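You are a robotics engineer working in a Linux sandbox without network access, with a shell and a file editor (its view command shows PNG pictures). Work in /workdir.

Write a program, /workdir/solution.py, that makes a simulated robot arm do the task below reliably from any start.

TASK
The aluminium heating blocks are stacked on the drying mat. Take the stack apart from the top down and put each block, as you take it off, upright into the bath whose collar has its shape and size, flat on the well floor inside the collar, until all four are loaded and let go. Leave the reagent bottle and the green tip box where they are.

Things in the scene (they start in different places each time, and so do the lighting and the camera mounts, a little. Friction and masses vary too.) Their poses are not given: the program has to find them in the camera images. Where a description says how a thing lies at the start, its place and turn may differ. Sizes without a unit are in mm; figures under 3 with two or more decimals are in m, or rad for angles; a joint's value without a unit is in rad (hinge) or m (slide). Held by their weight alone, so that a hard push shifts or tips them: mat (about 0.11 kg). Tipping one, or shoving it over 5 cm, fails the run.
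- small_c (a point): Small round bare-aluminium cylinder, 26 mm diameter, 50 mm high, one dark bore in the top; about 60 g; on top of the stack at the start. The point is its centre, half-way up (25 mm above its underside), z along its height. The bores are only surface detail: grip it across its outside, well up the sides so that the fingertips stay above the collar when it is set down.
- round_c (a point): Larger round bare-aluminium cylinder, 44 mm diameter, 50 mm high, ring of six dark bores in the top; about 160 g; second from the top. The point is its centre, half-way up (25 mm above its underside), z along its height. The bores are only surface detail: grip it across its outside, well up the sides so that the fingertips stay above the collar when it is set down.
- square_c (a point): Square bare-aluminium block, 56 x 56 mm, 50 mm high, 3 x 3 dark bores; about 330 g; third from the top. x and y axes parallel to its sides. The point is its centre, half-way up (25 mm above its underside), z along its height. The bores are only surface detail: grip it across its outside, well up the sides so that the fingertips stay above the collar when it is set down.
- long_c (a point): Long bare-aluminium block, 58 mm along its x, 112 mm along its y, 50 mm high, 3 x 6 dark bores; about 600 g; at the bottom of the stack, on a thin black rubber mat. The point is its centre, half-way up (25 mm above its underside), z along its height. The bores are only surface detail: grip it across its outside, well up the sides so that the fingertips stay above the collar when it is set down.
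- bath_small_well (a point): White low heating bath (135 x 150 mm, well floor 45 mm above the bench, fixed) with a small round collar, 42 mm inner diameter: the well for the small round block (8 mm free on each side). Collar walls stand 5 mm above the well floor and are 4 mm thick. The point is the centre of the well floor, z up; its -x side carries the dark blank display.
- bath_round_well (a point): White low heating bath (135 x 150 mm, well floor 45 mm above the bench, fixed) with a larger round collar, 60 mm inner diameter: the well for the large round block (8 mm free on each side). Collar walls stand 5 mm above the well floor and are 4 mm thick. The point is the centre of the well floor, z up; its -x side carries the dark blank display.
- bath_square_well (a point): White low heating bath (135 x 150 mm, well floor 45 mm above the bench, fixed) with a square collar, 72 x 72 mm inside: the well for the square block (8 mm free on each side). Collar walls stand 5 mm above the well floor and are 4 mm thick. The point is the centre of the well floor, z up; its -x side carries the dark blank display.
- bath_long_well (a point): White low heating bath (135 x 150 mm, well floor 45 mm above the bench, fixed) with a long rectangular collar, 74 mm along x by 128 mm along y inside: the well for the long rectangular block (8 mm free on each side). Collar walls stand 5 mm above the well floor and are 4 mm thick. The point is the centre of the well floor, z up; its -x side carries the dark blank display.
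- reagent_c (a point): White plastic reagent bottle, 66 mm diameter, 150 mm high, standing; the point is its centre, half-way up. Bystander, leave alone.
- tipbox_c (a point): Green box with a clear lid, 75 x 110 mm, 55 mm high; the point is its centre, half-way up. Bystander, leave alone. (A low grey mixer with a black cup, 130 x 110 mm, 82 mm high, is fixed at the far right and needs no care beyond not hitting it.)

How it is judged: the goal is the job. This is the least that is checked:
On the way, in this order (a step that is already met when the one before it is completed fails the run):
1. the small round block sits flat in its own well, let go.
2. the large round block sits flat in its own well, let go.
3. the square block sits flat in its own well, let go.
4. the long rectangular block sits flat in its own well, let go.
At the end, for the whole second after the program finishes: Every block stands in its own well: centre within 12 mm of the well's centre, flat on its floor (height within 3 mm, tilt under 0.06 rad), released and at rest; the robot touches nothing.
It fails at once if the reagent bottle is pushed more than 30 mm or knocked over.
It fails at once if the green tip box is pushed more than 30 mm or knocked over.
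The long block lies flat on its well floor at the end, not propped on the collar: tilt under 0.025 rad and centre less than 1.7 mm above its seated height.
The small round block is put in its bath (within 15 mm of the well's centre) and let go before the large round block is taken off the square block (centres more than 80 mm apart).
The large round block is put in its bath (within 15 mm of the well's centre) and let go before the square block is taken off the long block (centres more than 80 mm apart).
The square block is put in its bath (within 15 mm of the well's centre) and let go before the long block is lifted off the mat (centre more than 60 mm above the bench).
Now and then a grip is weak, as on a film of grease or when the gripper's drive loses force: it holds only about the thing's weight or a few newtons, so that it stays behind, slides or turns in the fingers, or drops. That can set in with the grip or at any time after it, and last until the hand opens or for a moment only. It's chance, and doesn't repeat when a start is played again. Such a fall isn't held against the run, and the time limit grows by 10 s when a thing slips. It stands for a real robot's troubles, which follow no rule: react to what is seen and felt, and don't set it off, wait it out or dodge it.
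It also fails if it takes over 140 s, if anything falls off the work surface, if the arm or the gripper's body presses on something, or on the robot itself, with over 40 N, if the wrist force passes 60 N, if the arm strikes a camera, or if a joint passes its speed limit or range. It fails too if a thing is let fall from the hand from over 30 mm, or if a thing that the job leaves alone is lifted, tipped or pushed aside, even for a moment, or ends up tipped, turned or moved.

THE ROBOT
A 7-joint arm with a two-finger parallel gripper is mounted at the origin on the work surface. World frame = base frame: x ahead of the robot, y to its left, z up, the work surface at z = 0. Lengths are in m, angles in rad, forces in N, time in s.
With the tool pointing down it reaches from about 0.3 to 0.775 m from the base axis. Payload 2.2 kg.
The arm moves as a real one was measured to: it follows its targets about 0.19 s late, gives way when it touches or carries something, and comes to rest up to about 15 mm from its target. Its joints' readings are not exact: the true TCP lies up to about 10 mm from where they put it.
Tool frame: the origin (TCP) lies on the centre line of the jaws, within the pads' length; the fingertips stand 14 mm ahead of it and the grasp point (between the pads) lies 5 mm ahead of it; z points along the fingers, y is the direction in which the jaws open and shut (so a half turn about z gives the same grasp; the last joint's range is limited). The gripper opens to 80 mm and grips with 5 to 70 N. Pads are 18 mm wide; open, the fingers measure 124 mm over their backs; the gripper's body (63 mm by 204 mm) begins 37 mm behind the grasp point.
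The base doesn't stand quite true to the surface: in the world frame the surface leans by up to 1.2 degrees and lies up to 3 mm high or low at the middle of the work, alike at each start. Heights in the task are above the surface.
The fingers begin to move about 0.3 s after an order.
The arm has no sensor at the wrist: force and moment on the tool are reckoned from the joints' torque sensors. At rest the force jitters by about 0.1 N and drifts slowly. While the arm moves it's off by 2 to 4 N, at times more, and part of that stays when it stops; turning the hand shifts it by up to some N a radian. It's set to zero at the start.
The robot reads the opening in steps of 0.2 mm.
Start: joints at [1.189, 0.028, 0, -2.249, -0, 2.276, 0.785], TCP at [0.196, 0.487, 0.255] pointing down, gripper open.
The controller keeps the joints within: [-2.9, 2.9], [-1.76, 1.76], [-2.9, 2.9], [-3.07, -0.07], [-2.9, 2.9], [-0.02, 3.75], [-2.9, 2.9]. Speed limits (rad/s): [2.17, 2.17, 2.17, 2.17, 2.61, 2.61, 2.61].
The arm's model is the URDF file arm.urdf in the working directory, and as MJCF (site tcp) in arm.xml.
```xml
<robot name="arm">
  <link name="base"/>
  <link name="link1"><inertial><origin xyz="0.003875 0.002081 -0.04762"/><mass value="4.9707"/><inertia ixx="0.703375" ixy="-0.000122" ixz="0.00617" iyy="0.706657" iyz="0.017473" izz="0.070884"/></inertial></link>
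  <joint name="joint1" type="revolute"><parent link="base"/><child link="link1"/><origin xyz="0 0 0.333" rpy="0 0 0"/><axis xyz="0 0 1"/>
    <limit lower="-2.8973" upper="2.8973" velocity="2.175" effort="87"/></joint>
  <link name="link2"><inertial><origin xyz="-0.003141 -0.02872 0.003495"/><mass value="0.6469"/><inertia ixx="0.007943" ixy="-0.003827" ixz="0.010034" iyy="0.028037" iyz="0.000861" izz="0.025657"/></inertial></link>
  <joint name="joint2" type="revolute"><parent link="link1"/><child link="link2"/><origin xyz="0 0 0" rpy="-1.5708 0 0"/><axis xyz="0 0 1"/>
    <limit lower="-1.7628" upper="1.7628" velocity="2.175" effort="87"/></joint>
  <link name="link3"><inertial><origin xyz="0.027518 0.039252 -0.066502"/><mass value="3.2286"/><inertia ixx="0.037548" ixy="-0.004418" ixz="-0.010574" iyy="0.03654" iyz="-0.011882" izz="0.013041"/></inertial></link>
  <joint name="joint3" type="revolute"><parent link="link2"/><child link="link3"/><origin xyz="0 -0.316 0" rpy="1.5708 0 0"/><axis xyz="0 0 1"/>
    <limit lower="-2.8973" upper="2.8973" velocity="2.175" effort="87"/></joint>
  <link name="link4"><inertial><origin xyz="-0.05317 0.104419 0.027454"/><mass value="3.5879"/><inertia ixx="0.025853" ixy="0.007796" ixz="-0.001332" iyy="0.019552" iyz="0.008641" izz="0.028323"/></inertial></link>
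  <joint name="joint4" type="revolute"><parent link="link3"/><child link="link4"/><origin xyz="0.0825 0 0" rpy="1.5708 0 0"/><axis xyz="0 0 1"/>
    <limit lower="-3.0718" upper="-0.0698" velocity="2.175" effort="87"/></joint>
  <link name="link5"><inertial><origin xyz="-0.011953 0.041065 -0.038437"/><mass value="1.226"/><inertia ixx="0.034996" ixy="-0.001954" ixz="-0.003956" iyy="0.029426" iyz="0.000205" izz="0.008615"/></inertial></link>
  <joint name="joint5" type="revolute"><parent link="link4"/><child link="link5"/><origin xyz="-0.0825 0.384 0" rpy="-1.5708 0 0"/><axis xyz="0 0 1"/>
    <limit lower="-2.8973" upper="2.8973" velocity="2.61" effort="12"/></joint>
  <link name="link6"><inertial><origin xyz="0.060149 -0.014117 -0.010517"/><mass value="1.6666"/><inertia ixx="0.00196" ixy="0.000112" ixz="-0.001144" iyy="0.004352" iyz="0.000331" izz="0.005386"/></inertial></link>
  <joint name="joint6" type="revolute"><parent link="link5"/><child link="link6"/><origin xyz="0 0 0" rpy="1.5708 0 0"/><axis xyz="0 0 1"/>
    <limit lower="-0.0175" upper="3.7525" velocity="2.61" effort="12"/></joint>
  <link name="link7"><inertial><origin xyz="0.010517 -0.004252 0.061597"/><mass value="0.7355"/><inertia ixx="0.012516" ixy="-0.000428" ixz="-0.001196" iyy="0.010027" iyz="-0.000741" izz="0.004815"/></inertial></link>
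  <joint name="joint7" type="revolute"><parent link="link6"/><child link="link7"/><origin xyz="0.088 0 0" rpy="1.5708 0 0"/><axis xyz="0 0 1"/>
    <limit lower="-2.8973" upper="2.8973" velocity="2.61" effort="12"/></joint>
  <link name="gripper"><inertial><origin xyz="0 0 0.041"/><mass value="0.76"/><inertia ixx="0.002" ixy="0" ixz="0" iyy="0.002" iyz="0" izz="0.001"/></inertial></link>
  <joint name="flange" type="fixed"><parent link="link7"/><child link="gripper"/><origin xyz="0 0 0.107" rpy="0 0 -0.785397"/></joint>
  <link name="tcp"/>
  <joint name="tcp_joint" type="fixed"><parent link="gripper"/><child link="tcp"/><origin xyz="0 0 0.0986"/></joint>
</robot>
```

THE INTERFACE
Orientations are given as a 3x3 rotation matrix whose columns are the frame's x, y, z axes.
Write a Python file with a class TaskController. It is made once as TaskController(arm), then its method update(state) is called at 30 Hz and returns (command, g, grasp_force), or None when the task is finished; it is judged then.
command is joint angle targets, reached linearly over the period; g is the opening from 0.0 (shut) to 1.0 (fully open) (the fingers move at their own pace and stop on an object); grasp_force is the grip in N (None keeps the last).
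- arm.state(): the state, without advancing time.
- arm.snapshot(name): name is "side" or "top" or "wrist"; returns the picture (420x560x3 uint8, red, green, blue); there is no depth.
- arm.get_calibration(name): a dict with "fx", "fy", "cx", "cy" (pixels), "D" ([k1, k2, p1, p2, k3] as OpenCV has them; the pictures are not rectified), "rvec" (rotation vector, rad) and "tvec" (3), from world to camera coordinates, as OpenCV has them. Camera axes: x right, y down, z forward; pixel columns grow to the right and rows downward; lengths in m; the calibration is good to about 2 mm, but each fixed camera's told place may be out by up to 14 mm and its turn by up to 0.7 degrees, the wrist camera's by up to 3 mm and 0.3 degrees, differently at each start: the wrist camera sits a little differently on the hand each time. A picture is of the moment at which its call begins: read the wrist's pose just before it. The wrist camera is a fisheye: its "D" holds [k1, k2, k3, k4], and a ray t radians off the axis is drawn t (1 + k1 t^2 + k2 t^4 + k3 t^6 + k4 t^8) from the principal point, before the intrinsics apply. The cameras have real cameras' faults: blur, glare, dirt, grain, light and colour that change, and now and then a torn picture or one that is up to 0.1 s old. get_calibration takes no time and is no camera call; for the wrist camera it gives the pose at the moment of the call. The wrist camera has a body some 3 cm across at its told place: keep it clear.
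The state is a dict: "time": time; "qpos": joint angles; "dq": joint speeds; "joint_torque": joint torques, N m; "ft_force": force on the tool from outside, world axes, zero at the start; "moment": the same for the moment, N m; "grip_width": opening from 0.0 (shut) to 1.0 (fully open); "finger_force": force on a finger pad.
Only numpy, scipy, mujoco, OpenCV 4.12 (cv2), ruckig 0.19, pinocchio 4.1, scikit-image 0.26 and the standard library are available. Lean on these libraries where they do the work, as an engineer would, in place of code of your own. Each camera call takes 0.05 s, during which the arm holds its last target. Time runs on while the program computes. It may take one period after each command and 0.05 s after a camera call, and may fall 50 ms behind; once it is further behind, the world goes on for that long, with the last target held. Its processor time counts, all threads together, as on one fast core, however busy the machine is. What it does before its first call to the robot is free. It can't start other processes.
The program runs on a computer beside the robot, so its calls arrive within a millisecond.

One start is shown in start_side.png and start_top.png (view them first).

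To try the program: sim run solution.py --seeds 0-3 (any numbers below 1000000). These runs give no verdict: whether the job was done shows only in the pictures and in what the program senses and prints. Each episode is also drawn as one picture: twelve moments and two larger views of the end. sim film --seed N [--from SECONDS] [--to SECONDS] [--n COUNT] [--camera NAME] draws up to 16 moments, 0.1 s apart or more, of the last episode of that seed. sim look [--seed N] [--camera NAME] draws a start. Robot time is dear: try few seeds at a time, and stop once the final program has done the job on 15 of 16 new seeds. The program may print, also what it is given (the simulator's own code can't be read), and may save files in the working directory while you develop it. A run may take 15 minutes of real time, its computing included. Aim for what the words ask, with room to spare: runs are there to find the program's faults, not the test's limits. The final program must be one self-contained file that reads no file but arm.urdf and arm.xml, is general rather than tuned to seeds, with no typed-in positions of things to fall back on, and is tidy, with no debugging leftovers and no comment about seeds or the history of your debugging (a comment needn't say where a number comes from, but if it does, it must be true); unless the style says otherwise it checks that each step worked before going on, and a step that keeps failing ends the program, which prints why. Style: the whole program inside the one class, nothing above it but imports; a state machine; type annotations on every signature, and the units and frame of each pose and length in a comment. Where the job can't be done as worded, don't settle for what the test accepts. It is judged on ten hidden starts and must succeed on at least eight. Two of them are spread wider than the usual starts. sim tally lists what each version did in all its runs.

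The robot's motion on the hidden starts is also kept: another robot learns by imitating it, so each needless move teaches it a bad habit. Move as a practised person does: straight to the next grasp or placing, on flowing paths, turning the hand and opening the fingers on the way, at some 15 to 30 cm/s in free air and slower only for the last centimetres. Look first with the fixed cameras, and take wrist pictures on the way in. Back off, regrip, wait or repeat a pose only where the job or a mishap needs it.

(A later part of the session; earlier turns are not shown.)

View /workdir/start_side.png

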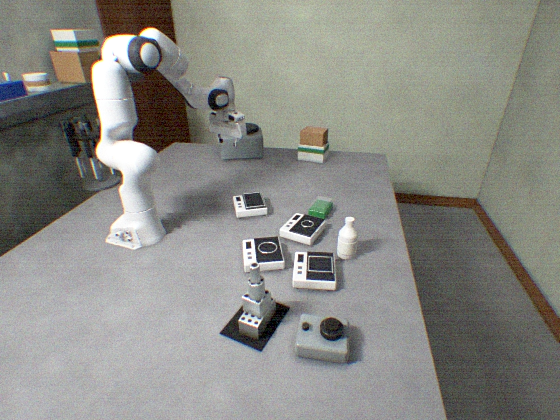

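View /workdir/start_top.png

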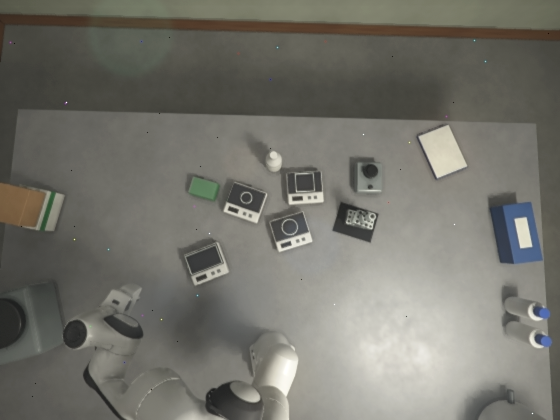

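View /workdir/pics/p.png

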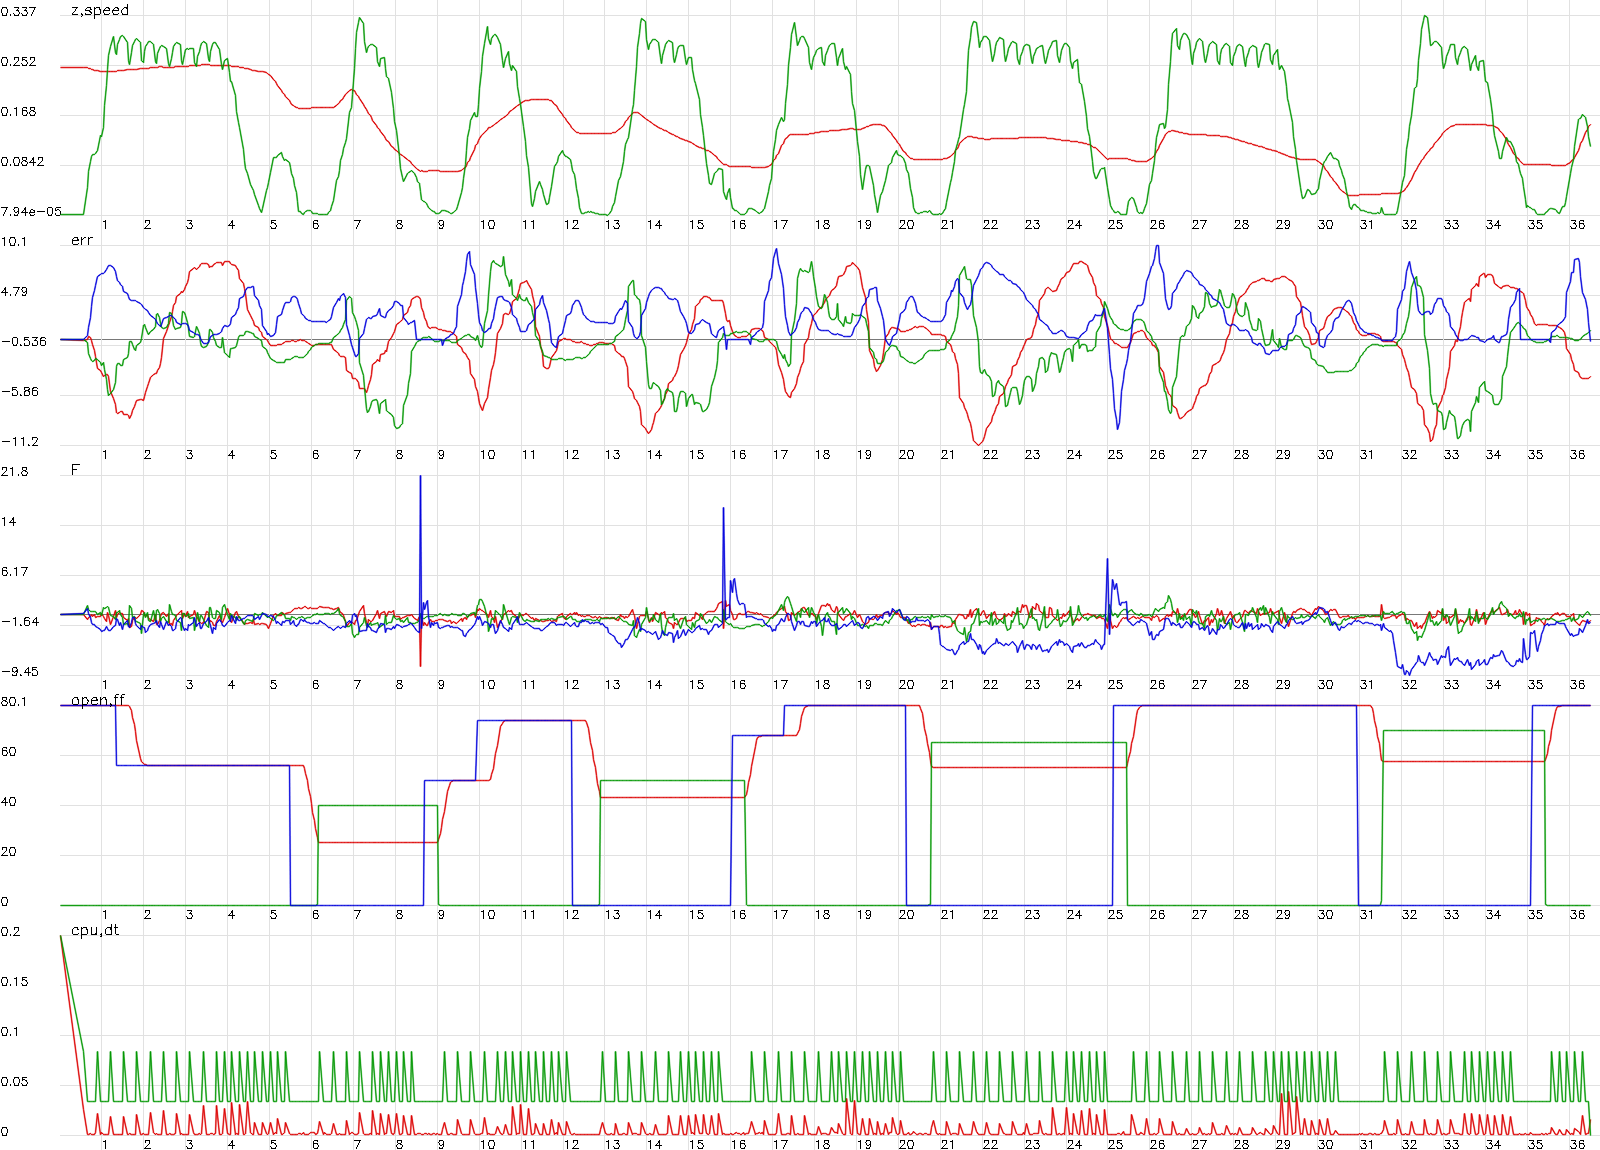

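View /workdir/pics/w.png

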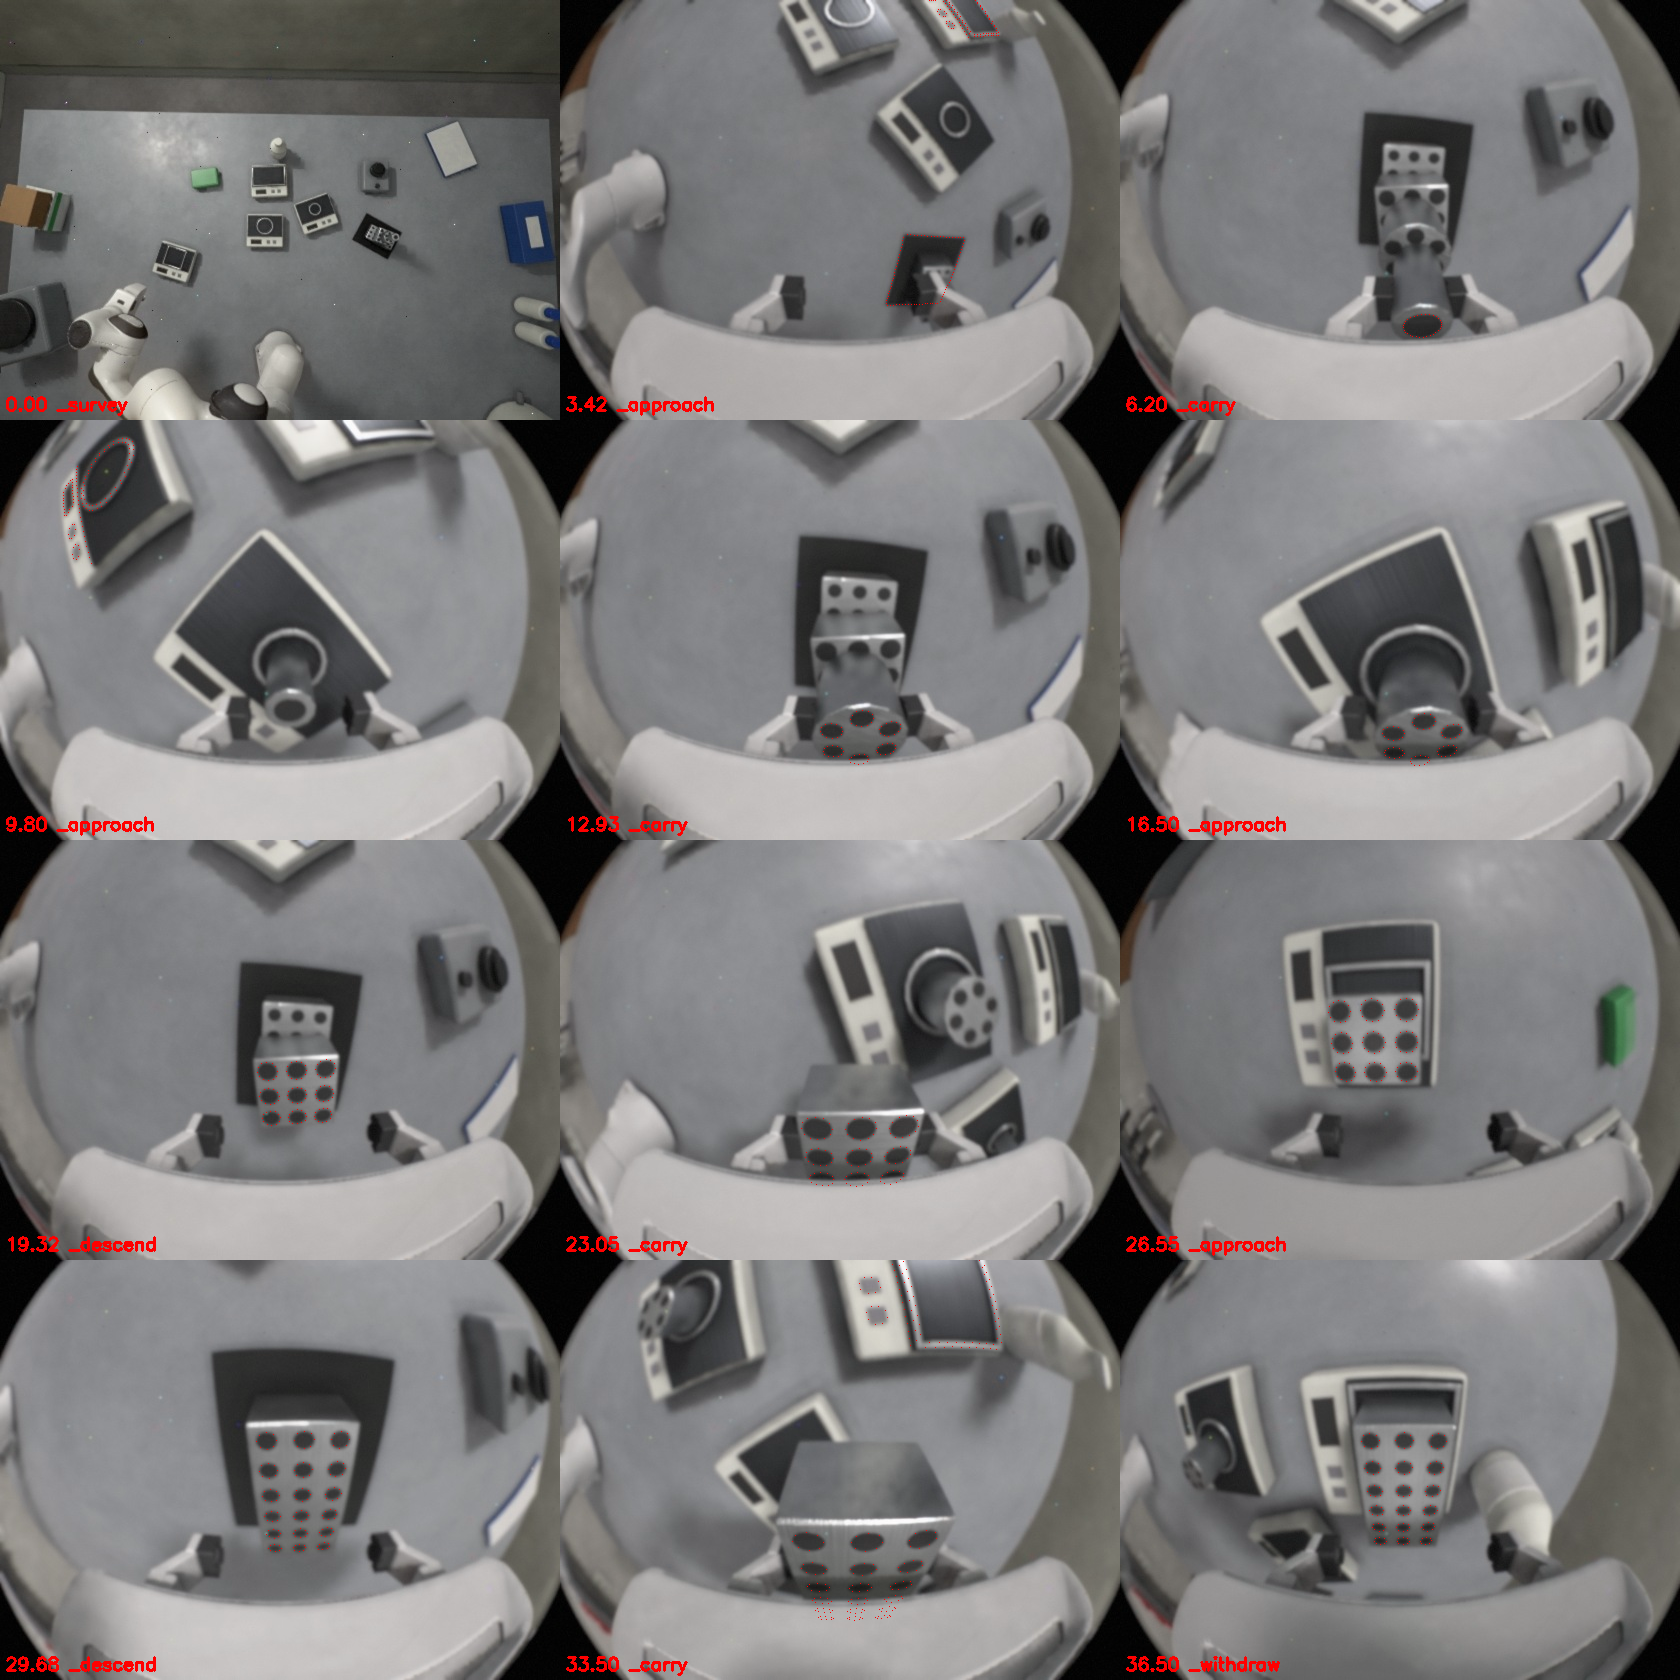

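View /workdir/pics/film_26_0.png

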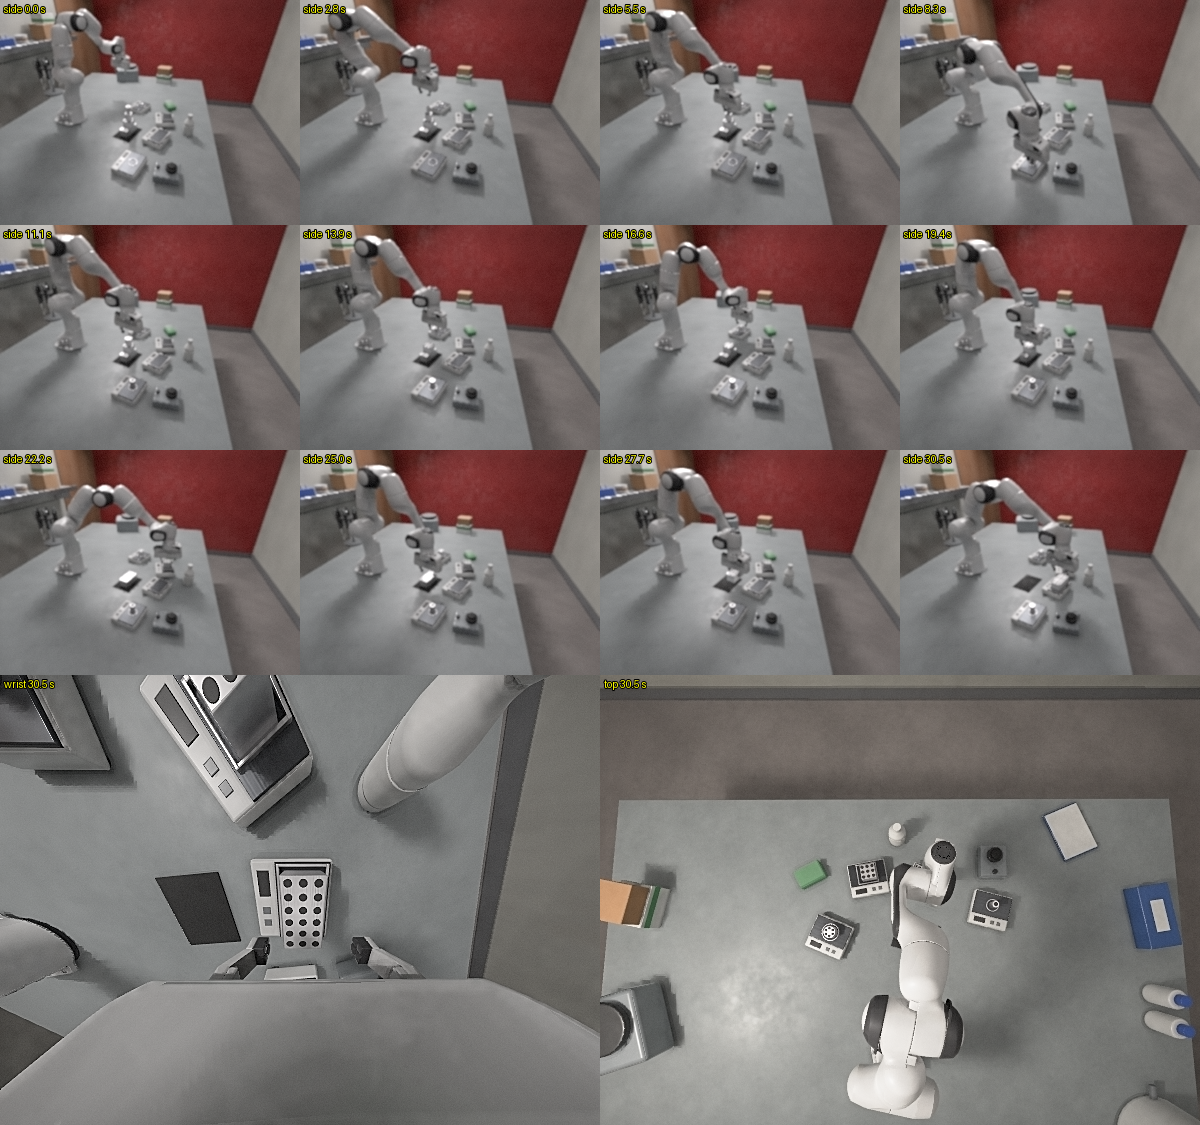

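```bash
cd /workdir; cat > dev/t_bores.py <<'E'
from off import *
from collections import defaultdict
R=defaultdict(list)
for n in sys.argv[1:]:
    d=load(n);c=C(A(d['log'][0]['st']))
    for i in d['ims']:
        if i['cam']!='wrist':continue
        c._sense(i['st']);c.held=i['held'];c.block=i['block'];v=c._view(i['im'],i['cal'],i['hand'])
        for b,k in zip(c.BLOCKS,(32,12,12,8)):
            W=i['poses']['bath_'+b];P=i['poses'][b];r=v.eye-W[:3,3]
            if np.linalg.norm((W-P)[:2,3])>.01 or r[2]<.8*np.linalg.norm(r) or r[2]<.14:continue
            (_,g),=c._search(v,c.models['bath_'+b],W[:3,3],.02,[c._yaw(W)],.001);f=c._fit(v,c.models['bath_'+b],g,(.01,.01,.01,.012,.012,.1))
            if not f or f.share<.55:continue
            top=f.pose@c._pose((0,0,.05));m=c.models[b]
            if not c._visible(v,c._apply(top,m[:,:3])).all():continue
            (_,g),=c._search(v,m,top[:3,3],.006,[c._yaw(P)],.0005);g=top@c._pose(c._apply(np.linalg.inv(top),g[:3,3])*(1,1,0),c._yaw(g)-c._yaw(top))
            Cc=[];Rr=[];M=[]
            for j in range(0,len(m),k):
                mm=m[j:j+k];e=c._fit(v,np.tile(mm,(30,1)),g,(.01,.01,1e-6,1e-6,1e-6,1e-6));e=c._fit(v,np.tile(mm,(30,1)),e.pose,(.01,.01,1e-6,1e-6,1e-6,1e-6));M.append(mm[:,:2].mean(0))
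                Cc.append(c._apply(np.linalg.inv(g)@e.pose,mm[:,:3].mean(0))[:2]);Rr.append(np.linalg.norm(mm[0,:2]-M[-1])-e.swell*np.linalg.norm(v.eye-top[:3,3])/215)
            Cc=np.array(Cc);M=np.array(M);Cc-=Cc.mean(0)
            R[b].append(np.r_[(Cc*M).sum(0)/((M*M).sum(0)+1e-12),np.mean(Rr)*1e3,f.share,r[2]])
for b in R:print(b,len(R[b]),np.median(R[b],0),np.std(R[b],0))
E
python dev/t_bores.py r3 r4; python dev/off.py n r4 | grep -v 'sight bath\|load'
```

```text
small 10 [0.    0.    7.576 0.7   0.177] [0.    0.    0.11  0.084 0.013]
round 10 [1.055 1.05  4.37  0.752 0.168] [0.015 0.009 0.21  0.08  0.011]
square 3 [1.12  1.124 6.182 0.761 0.151] [0.03  0.06  0.077 0.082 0.012]
long 1 [1.037 1.04  5.114 0.565 0.162] [0. 0. 0. 0. 0.]
0.00 STATE _survey small off [0. 0. 0.] goal [0.195 0.487 0.249 1.189 0.002]
0.53 grip small 0.02 0.0 0.0 2.266 4.5 [ 0.43  -0.015  0.183  1.189  0.   ]
0.53 STATE _approach small off [-234.6  501.7   65.6] goal [ 0.43  -0.015  0.183  1.189  0.   ]
2.14 sight mat [448.1 -20.3   1.9] 0.396 share 0.915 0.686 sw -0.003 v 0.288
2.42 sight mat [446.3 -22.7   1. ] 0.396 share 0.865 0.86 sw 0.019 v 0.286
2.61 sight mat [445.1 -24.3   0.5] 0.397 share 0.756 1.0 sw -0.0 v 0.258
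2.79 sight mat [444.  -25.3  -1.7] 0.401 share 0.733 1.0 sw 0.033 v 0.203
2.79 sight small [438.8 -33.5 196.8] 0.397 share 1.0 0.844 sw 0.152 v 0.203
2.98 sight mat [445.5 -31.5  -2.5] 0.406 share 0.535 1.0 sw 0.042 v 0.131
2.98 sight small [437.8 -31.7 197.9] 0.397 share 1.0 1.0 sw 0.067 v 0.131
3.16 sight mat [444.6 -30.8  -1.5] 0.402 share 0.628 1.0 sw 0.023 v 0.037
3.16 sight small [437.3 -31.5 197.8] 0.397 share 1.0 1.0 sw -0.004 v 0.037
3.16 STATE _descend small off [ 4.5  6.7 62.9] goal [ 0.437 -0.031  0.178  1.189  0.   ]
3.34 sight small [437.3 -31.3 198. ] 0.397 share 1.0 1.0 sw -0.0 v 0.011
3.52 sight small [437.5 -30.7 198.6] 0.397 share 1.0 1.0 sw -0.018 v 0.042
3.71 sight small [437.6 -30.1 199.1] 0.397 share 1.0 1.0 sw -0.022 v 0.064
3.89 sight small [437.8 -29.5 199.9] 0.397 share 1.0 1.0 sw -0.036 v 0.094
4.08 sight small [437.9 -28.7 200.8] 0.397 share 1.0 1.0 sw -0.019 v 0.093
4.19 STATE _close small off [-1.6 -1.8  7.4] goal [ 0.438 -0.03   0.179  1.189  0.   ]
4.86 STATE _carry small off [ -31.7 -362.1  104.4] goal [0.469 0.331 0.073 1.189 0.   ]
6.67 STATE _lower small off [-10.4 -68.5  59.3] goal [0.464 0.332 0.071 1.189 0.   ]
7.74 STATE _release small off [-0.241 -1.523 -0.474] goal [0.464 0.33  0.073 1.189 0.   ]
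8.18 grip round 0.02 0.0 0.0 2.266 4.5 [ 0.438 -0.03   0.129  1.189  0.   ]
8.18 STATE _approach round off [ 26.1 359.2 -57.5] goal [ 0.438 -0.03   0.129  1.189  0.   ]
8.21 sight small [467.3 333.2  95.2] 0.397 share 0.438 1.0 sw 0.004 v 0.007
8.53 sight small [465.1 334.7  95.4] 0.397 share 0.375 1.0 sw -0.007 v 0.011
8.84 sight small [463.8 329.2  93.2] 0.397 share 1.0 1.0 sw 0.066 v 0.158
9.16 sight small [462.7 329.3  88. ] 0.397 share 1.0 1.0 sw 0.1 v 0.291
9.16 seated small [-0.4 -1.5 45. ] [0. 0.] 0.49
10.16 sight round [439.3 -19.5 155.9] 0.065 share 1.0 1.0 sw 0.415 v 0.221
10.34 sight round [438.6 -20.9 156.4] 0.066 share 0.986 1.0 sw 0.249 v 0.125
10.34 STATE _descend round off [ 3.7  3.2 51.5] goal [ 0.439 -0.021  0.136  1.189  0.   ]
10.53 sight round [438.3 -21.5 156.8] 0.069 share 1.0 1.0 sw 0.17 v 0.017
10.71 sight round [438.4 -21.3 157.2] 0.067 share 1.0 1.0 sw 0.207 v 0.046
10.89 sight round [438.4 -20.9 157.2] 0.066 share 1.0 1.0 sw 0.174 v 0.051
11.07 sight round [438.4 -20.5 156.8] 0.068 share 1.0 1.0 sw 0.132 v 0.096
11.26 sight round [438.4 -19.9 156.3] 0.07 share 1.0 1.0 sw 0.09 v 0.094
11.41 STATE _close round off [-1.2 -1.6  6.7] goal [ 0.438 -0.021  0.137  1.189  0.   ]
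12.07 STATE _carry round off [-169.  -163.    61.1] goal [0.607 0.142 0.074 1.189 0.   ]
13.36 STATE _lower round off [-65.3 -52.9  62.3] goal [0.606 0.141 0.075 1.189 0.   ]
14.26 STATE _release round off [-2.5  0.2  4.4] goal [0.606 0.139 0.076 1.189 0.   ]
14.69 grip square 0.02 0.0 0.0 3.214 7.6 [ 0.438 -0.03   0.079  1.972  0.   ]
14.69 STATE _approach square off [167.2 168.7   0.9] goal [ 0.438 -0.03   0.079  1.972  0.   ]
14.72 sight round [603.7 141.  100.5] 0.062 share 0.788 0.917 sw 0.147 v 0.01
15.04 sight round [603.7 141.  100.5] 0.065 share 0.8 0.903 sw 0.138 v 0.017
15.36 sight round [603.9 140.4 100.8] 0.067 share 1.0 1.0 sw 0.28 v 0.153
15.36 seated round [-1.4 -0.3 54.2] [0. 0.] 0.073
16.26 sight square [440.9 -18.7 112.2] 0.417 share 1.0 0.806 sw 0.792 v 0.21
16.44 sight square [437.9 -20.2 112.8] 0.418 share 0.991 1.0 sw 0.798 v 0.108
16.62 sight square [436.6 -20.3 113.5] 0.415 share 1.0 1.0 sw 0.757 v 0.024
16.62 STATE _descend square off [  1.9 -10.   46.8] goal [ 0.437 -0.021  0.093  1.987  0.   ]
16.81 sight square [436.5 -20.2 113.8] 0.414 share 1.0 1.0 sw 0.785 v 0.029
16.99 sight square [436.7 -20.  114.1] 0.415 share 1.0 1.0 sw 0.799 v 0.037
17.18 sight square [436.6 -19.6 114. ] 0.417 share 1.0 1.0 sw 0.786 v 0.042
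17.36 sight square [436.3 -19.2 113. ] 0.415 share 0.991 1.0 sw 0.766 v 0.087
17.54 sight square [436.3 -18.6 111.6] 0.416 share 1.0 1.0 sw 0.751 v 0.1
18.16 STATE _close square off [-1.781 -1.655 -1.514] goal [ 0.437 -0.02   0.094  1.987  0.   ]
18.76 STATE _carry square off [-265.1  103.3   17.5] goal [ 0.701 -0.124  0.075  1.33   0.   ]
20.43 STATE _lower square off [-37.9  16.3  39.8] goal [ 0.701 -0.129  0.081  1.313  0.   ]
21.56 STATE _release square off [-0.   1.6  8. ] goal [ 0.699 -0.13   0.08   1.31   0.   ]
21.99 grip long 0.02 0.0 0.0 2.73 7.8 [ 0.438 -0.03   0.029  1.972  0.   ]
21.99 STATE _approach long off [261.  -98.5  56.5] goal [ 0.438 -0.03   0.029  1.972  0.   ]
22.02 sight square [ 698.4 -126.1  104.1] -0.259 share 0.839 0.806 sw 0.483 v 0.038
22.34 sight square [ 698.2 -125.9  104.1] -0.266 share 0.839 0.806 sw 0.663 v 0.022
22.66 sight square [ 698.5 -126.6  106.1] -0.262 share 0.991 1.0 sw 0.776 v 0.151
22.98 sight square [ 695.7 -125.1  108.5] -0.256 share 1.0 0.843 sw 0.832 v 0.255
23.29 sight long [432.  -30.5  49.5] 0.4 share 0.472 1.0 sw 1.007 v 0.314
23.48 sight long [435.4 -28.8  51.9] 0.417 share 0.639 1.0 sw 1.0 v 0.284
23.66 sight long [436.6 -26.9  52.2] 0.418 share 0.904 0.944 sw 0.411 v 0.233
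23.84 sight long [437.1 -25.4  52.5] 0.413 share 1.0 1.0 sw 0.258 v 0.136
23.84 STATE _descend long off [18.7 -8.  56.7] goal [ 0.437 -0.026  0.032  1.986  0.   ]
24.02 sight long [437.3 -25.   52.3] 0.41 share 1.0 1.0 sw 0.212 v 0.041
24.21 sight long [437.2 -24.9  52.2] 0.407 share 1.0 1.0 sw 0.208 v 0.011
24.39 sight long [437.3 -24.7  52.4] 0.408 share 0.993 1.0 sw 0.205 v 0.048
24.57 sight long [437.3 -24.2  52.5] 0.409 share 1.0 1.0 sw 0.191 v 0.097
24.76 sight long [429.9  -6.7  52.4] 0.408 share 0.833 1.0 sw 0.14 v 0.095
25.27 STATE _close long off [-2.15   0.232 -1.881] goal [ 0.437 -0.025  0.032  1.978  0.   ]
25.88 STATE _carry long off [ 64.3 286.1 -39.6] goal [ 0.373 -0.311  0.071  1.235  0.   ]
27.88 STATE _lower long off [ 0.2 -4.8 35. ] goal [ 0.369 -0.308  0.069  1.241  0.   ]
28.84 STATE _release long off [-0.59   1.972  1.727] goal [ 0.369 -0.308  0.068  1.261  0.   ]
29.27 STATE _withdraw long off [-0.752  1.568  1.436] goal [ 0.369 -0.308  0.068  1.261  0.   ]
29.31 sight long [ 367.5 -304.7   90.2] -0.316 share 0.852 0.611 sw -0.344 v 0.007
29.49 sight long [ 367.5 -304.7   90.3] -0.317 share 0.828 0.604 sw -0.345 v 0.003
29.68 sight long [ 373.1 -287.5   90. ] -0.318 share 0.739 0.771 sw -0.327 v 0.026
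29.86 sight long [ 373.1 -287.5   90.2] -0.315 share 0.763 0.938 sw -0.208 v 0.11
30.04 sight long [ 366.9 -305.8   90. ] -0.314 share 1.0 1.0 sw 0.014 v 0.163
30.23 sight long [ 366.3 -306.4   90.2] -0.314 share 1.0 1.0 sw 0.064 v 0.119
30.23 seated long [-1.1  0.1 51.6] [0. 0.] 0.001
30.31 STATE None long off [ 3.9 -2.3 76.2] goal [ 0.369 -0.308  0.068  1.261  0.   ]
```

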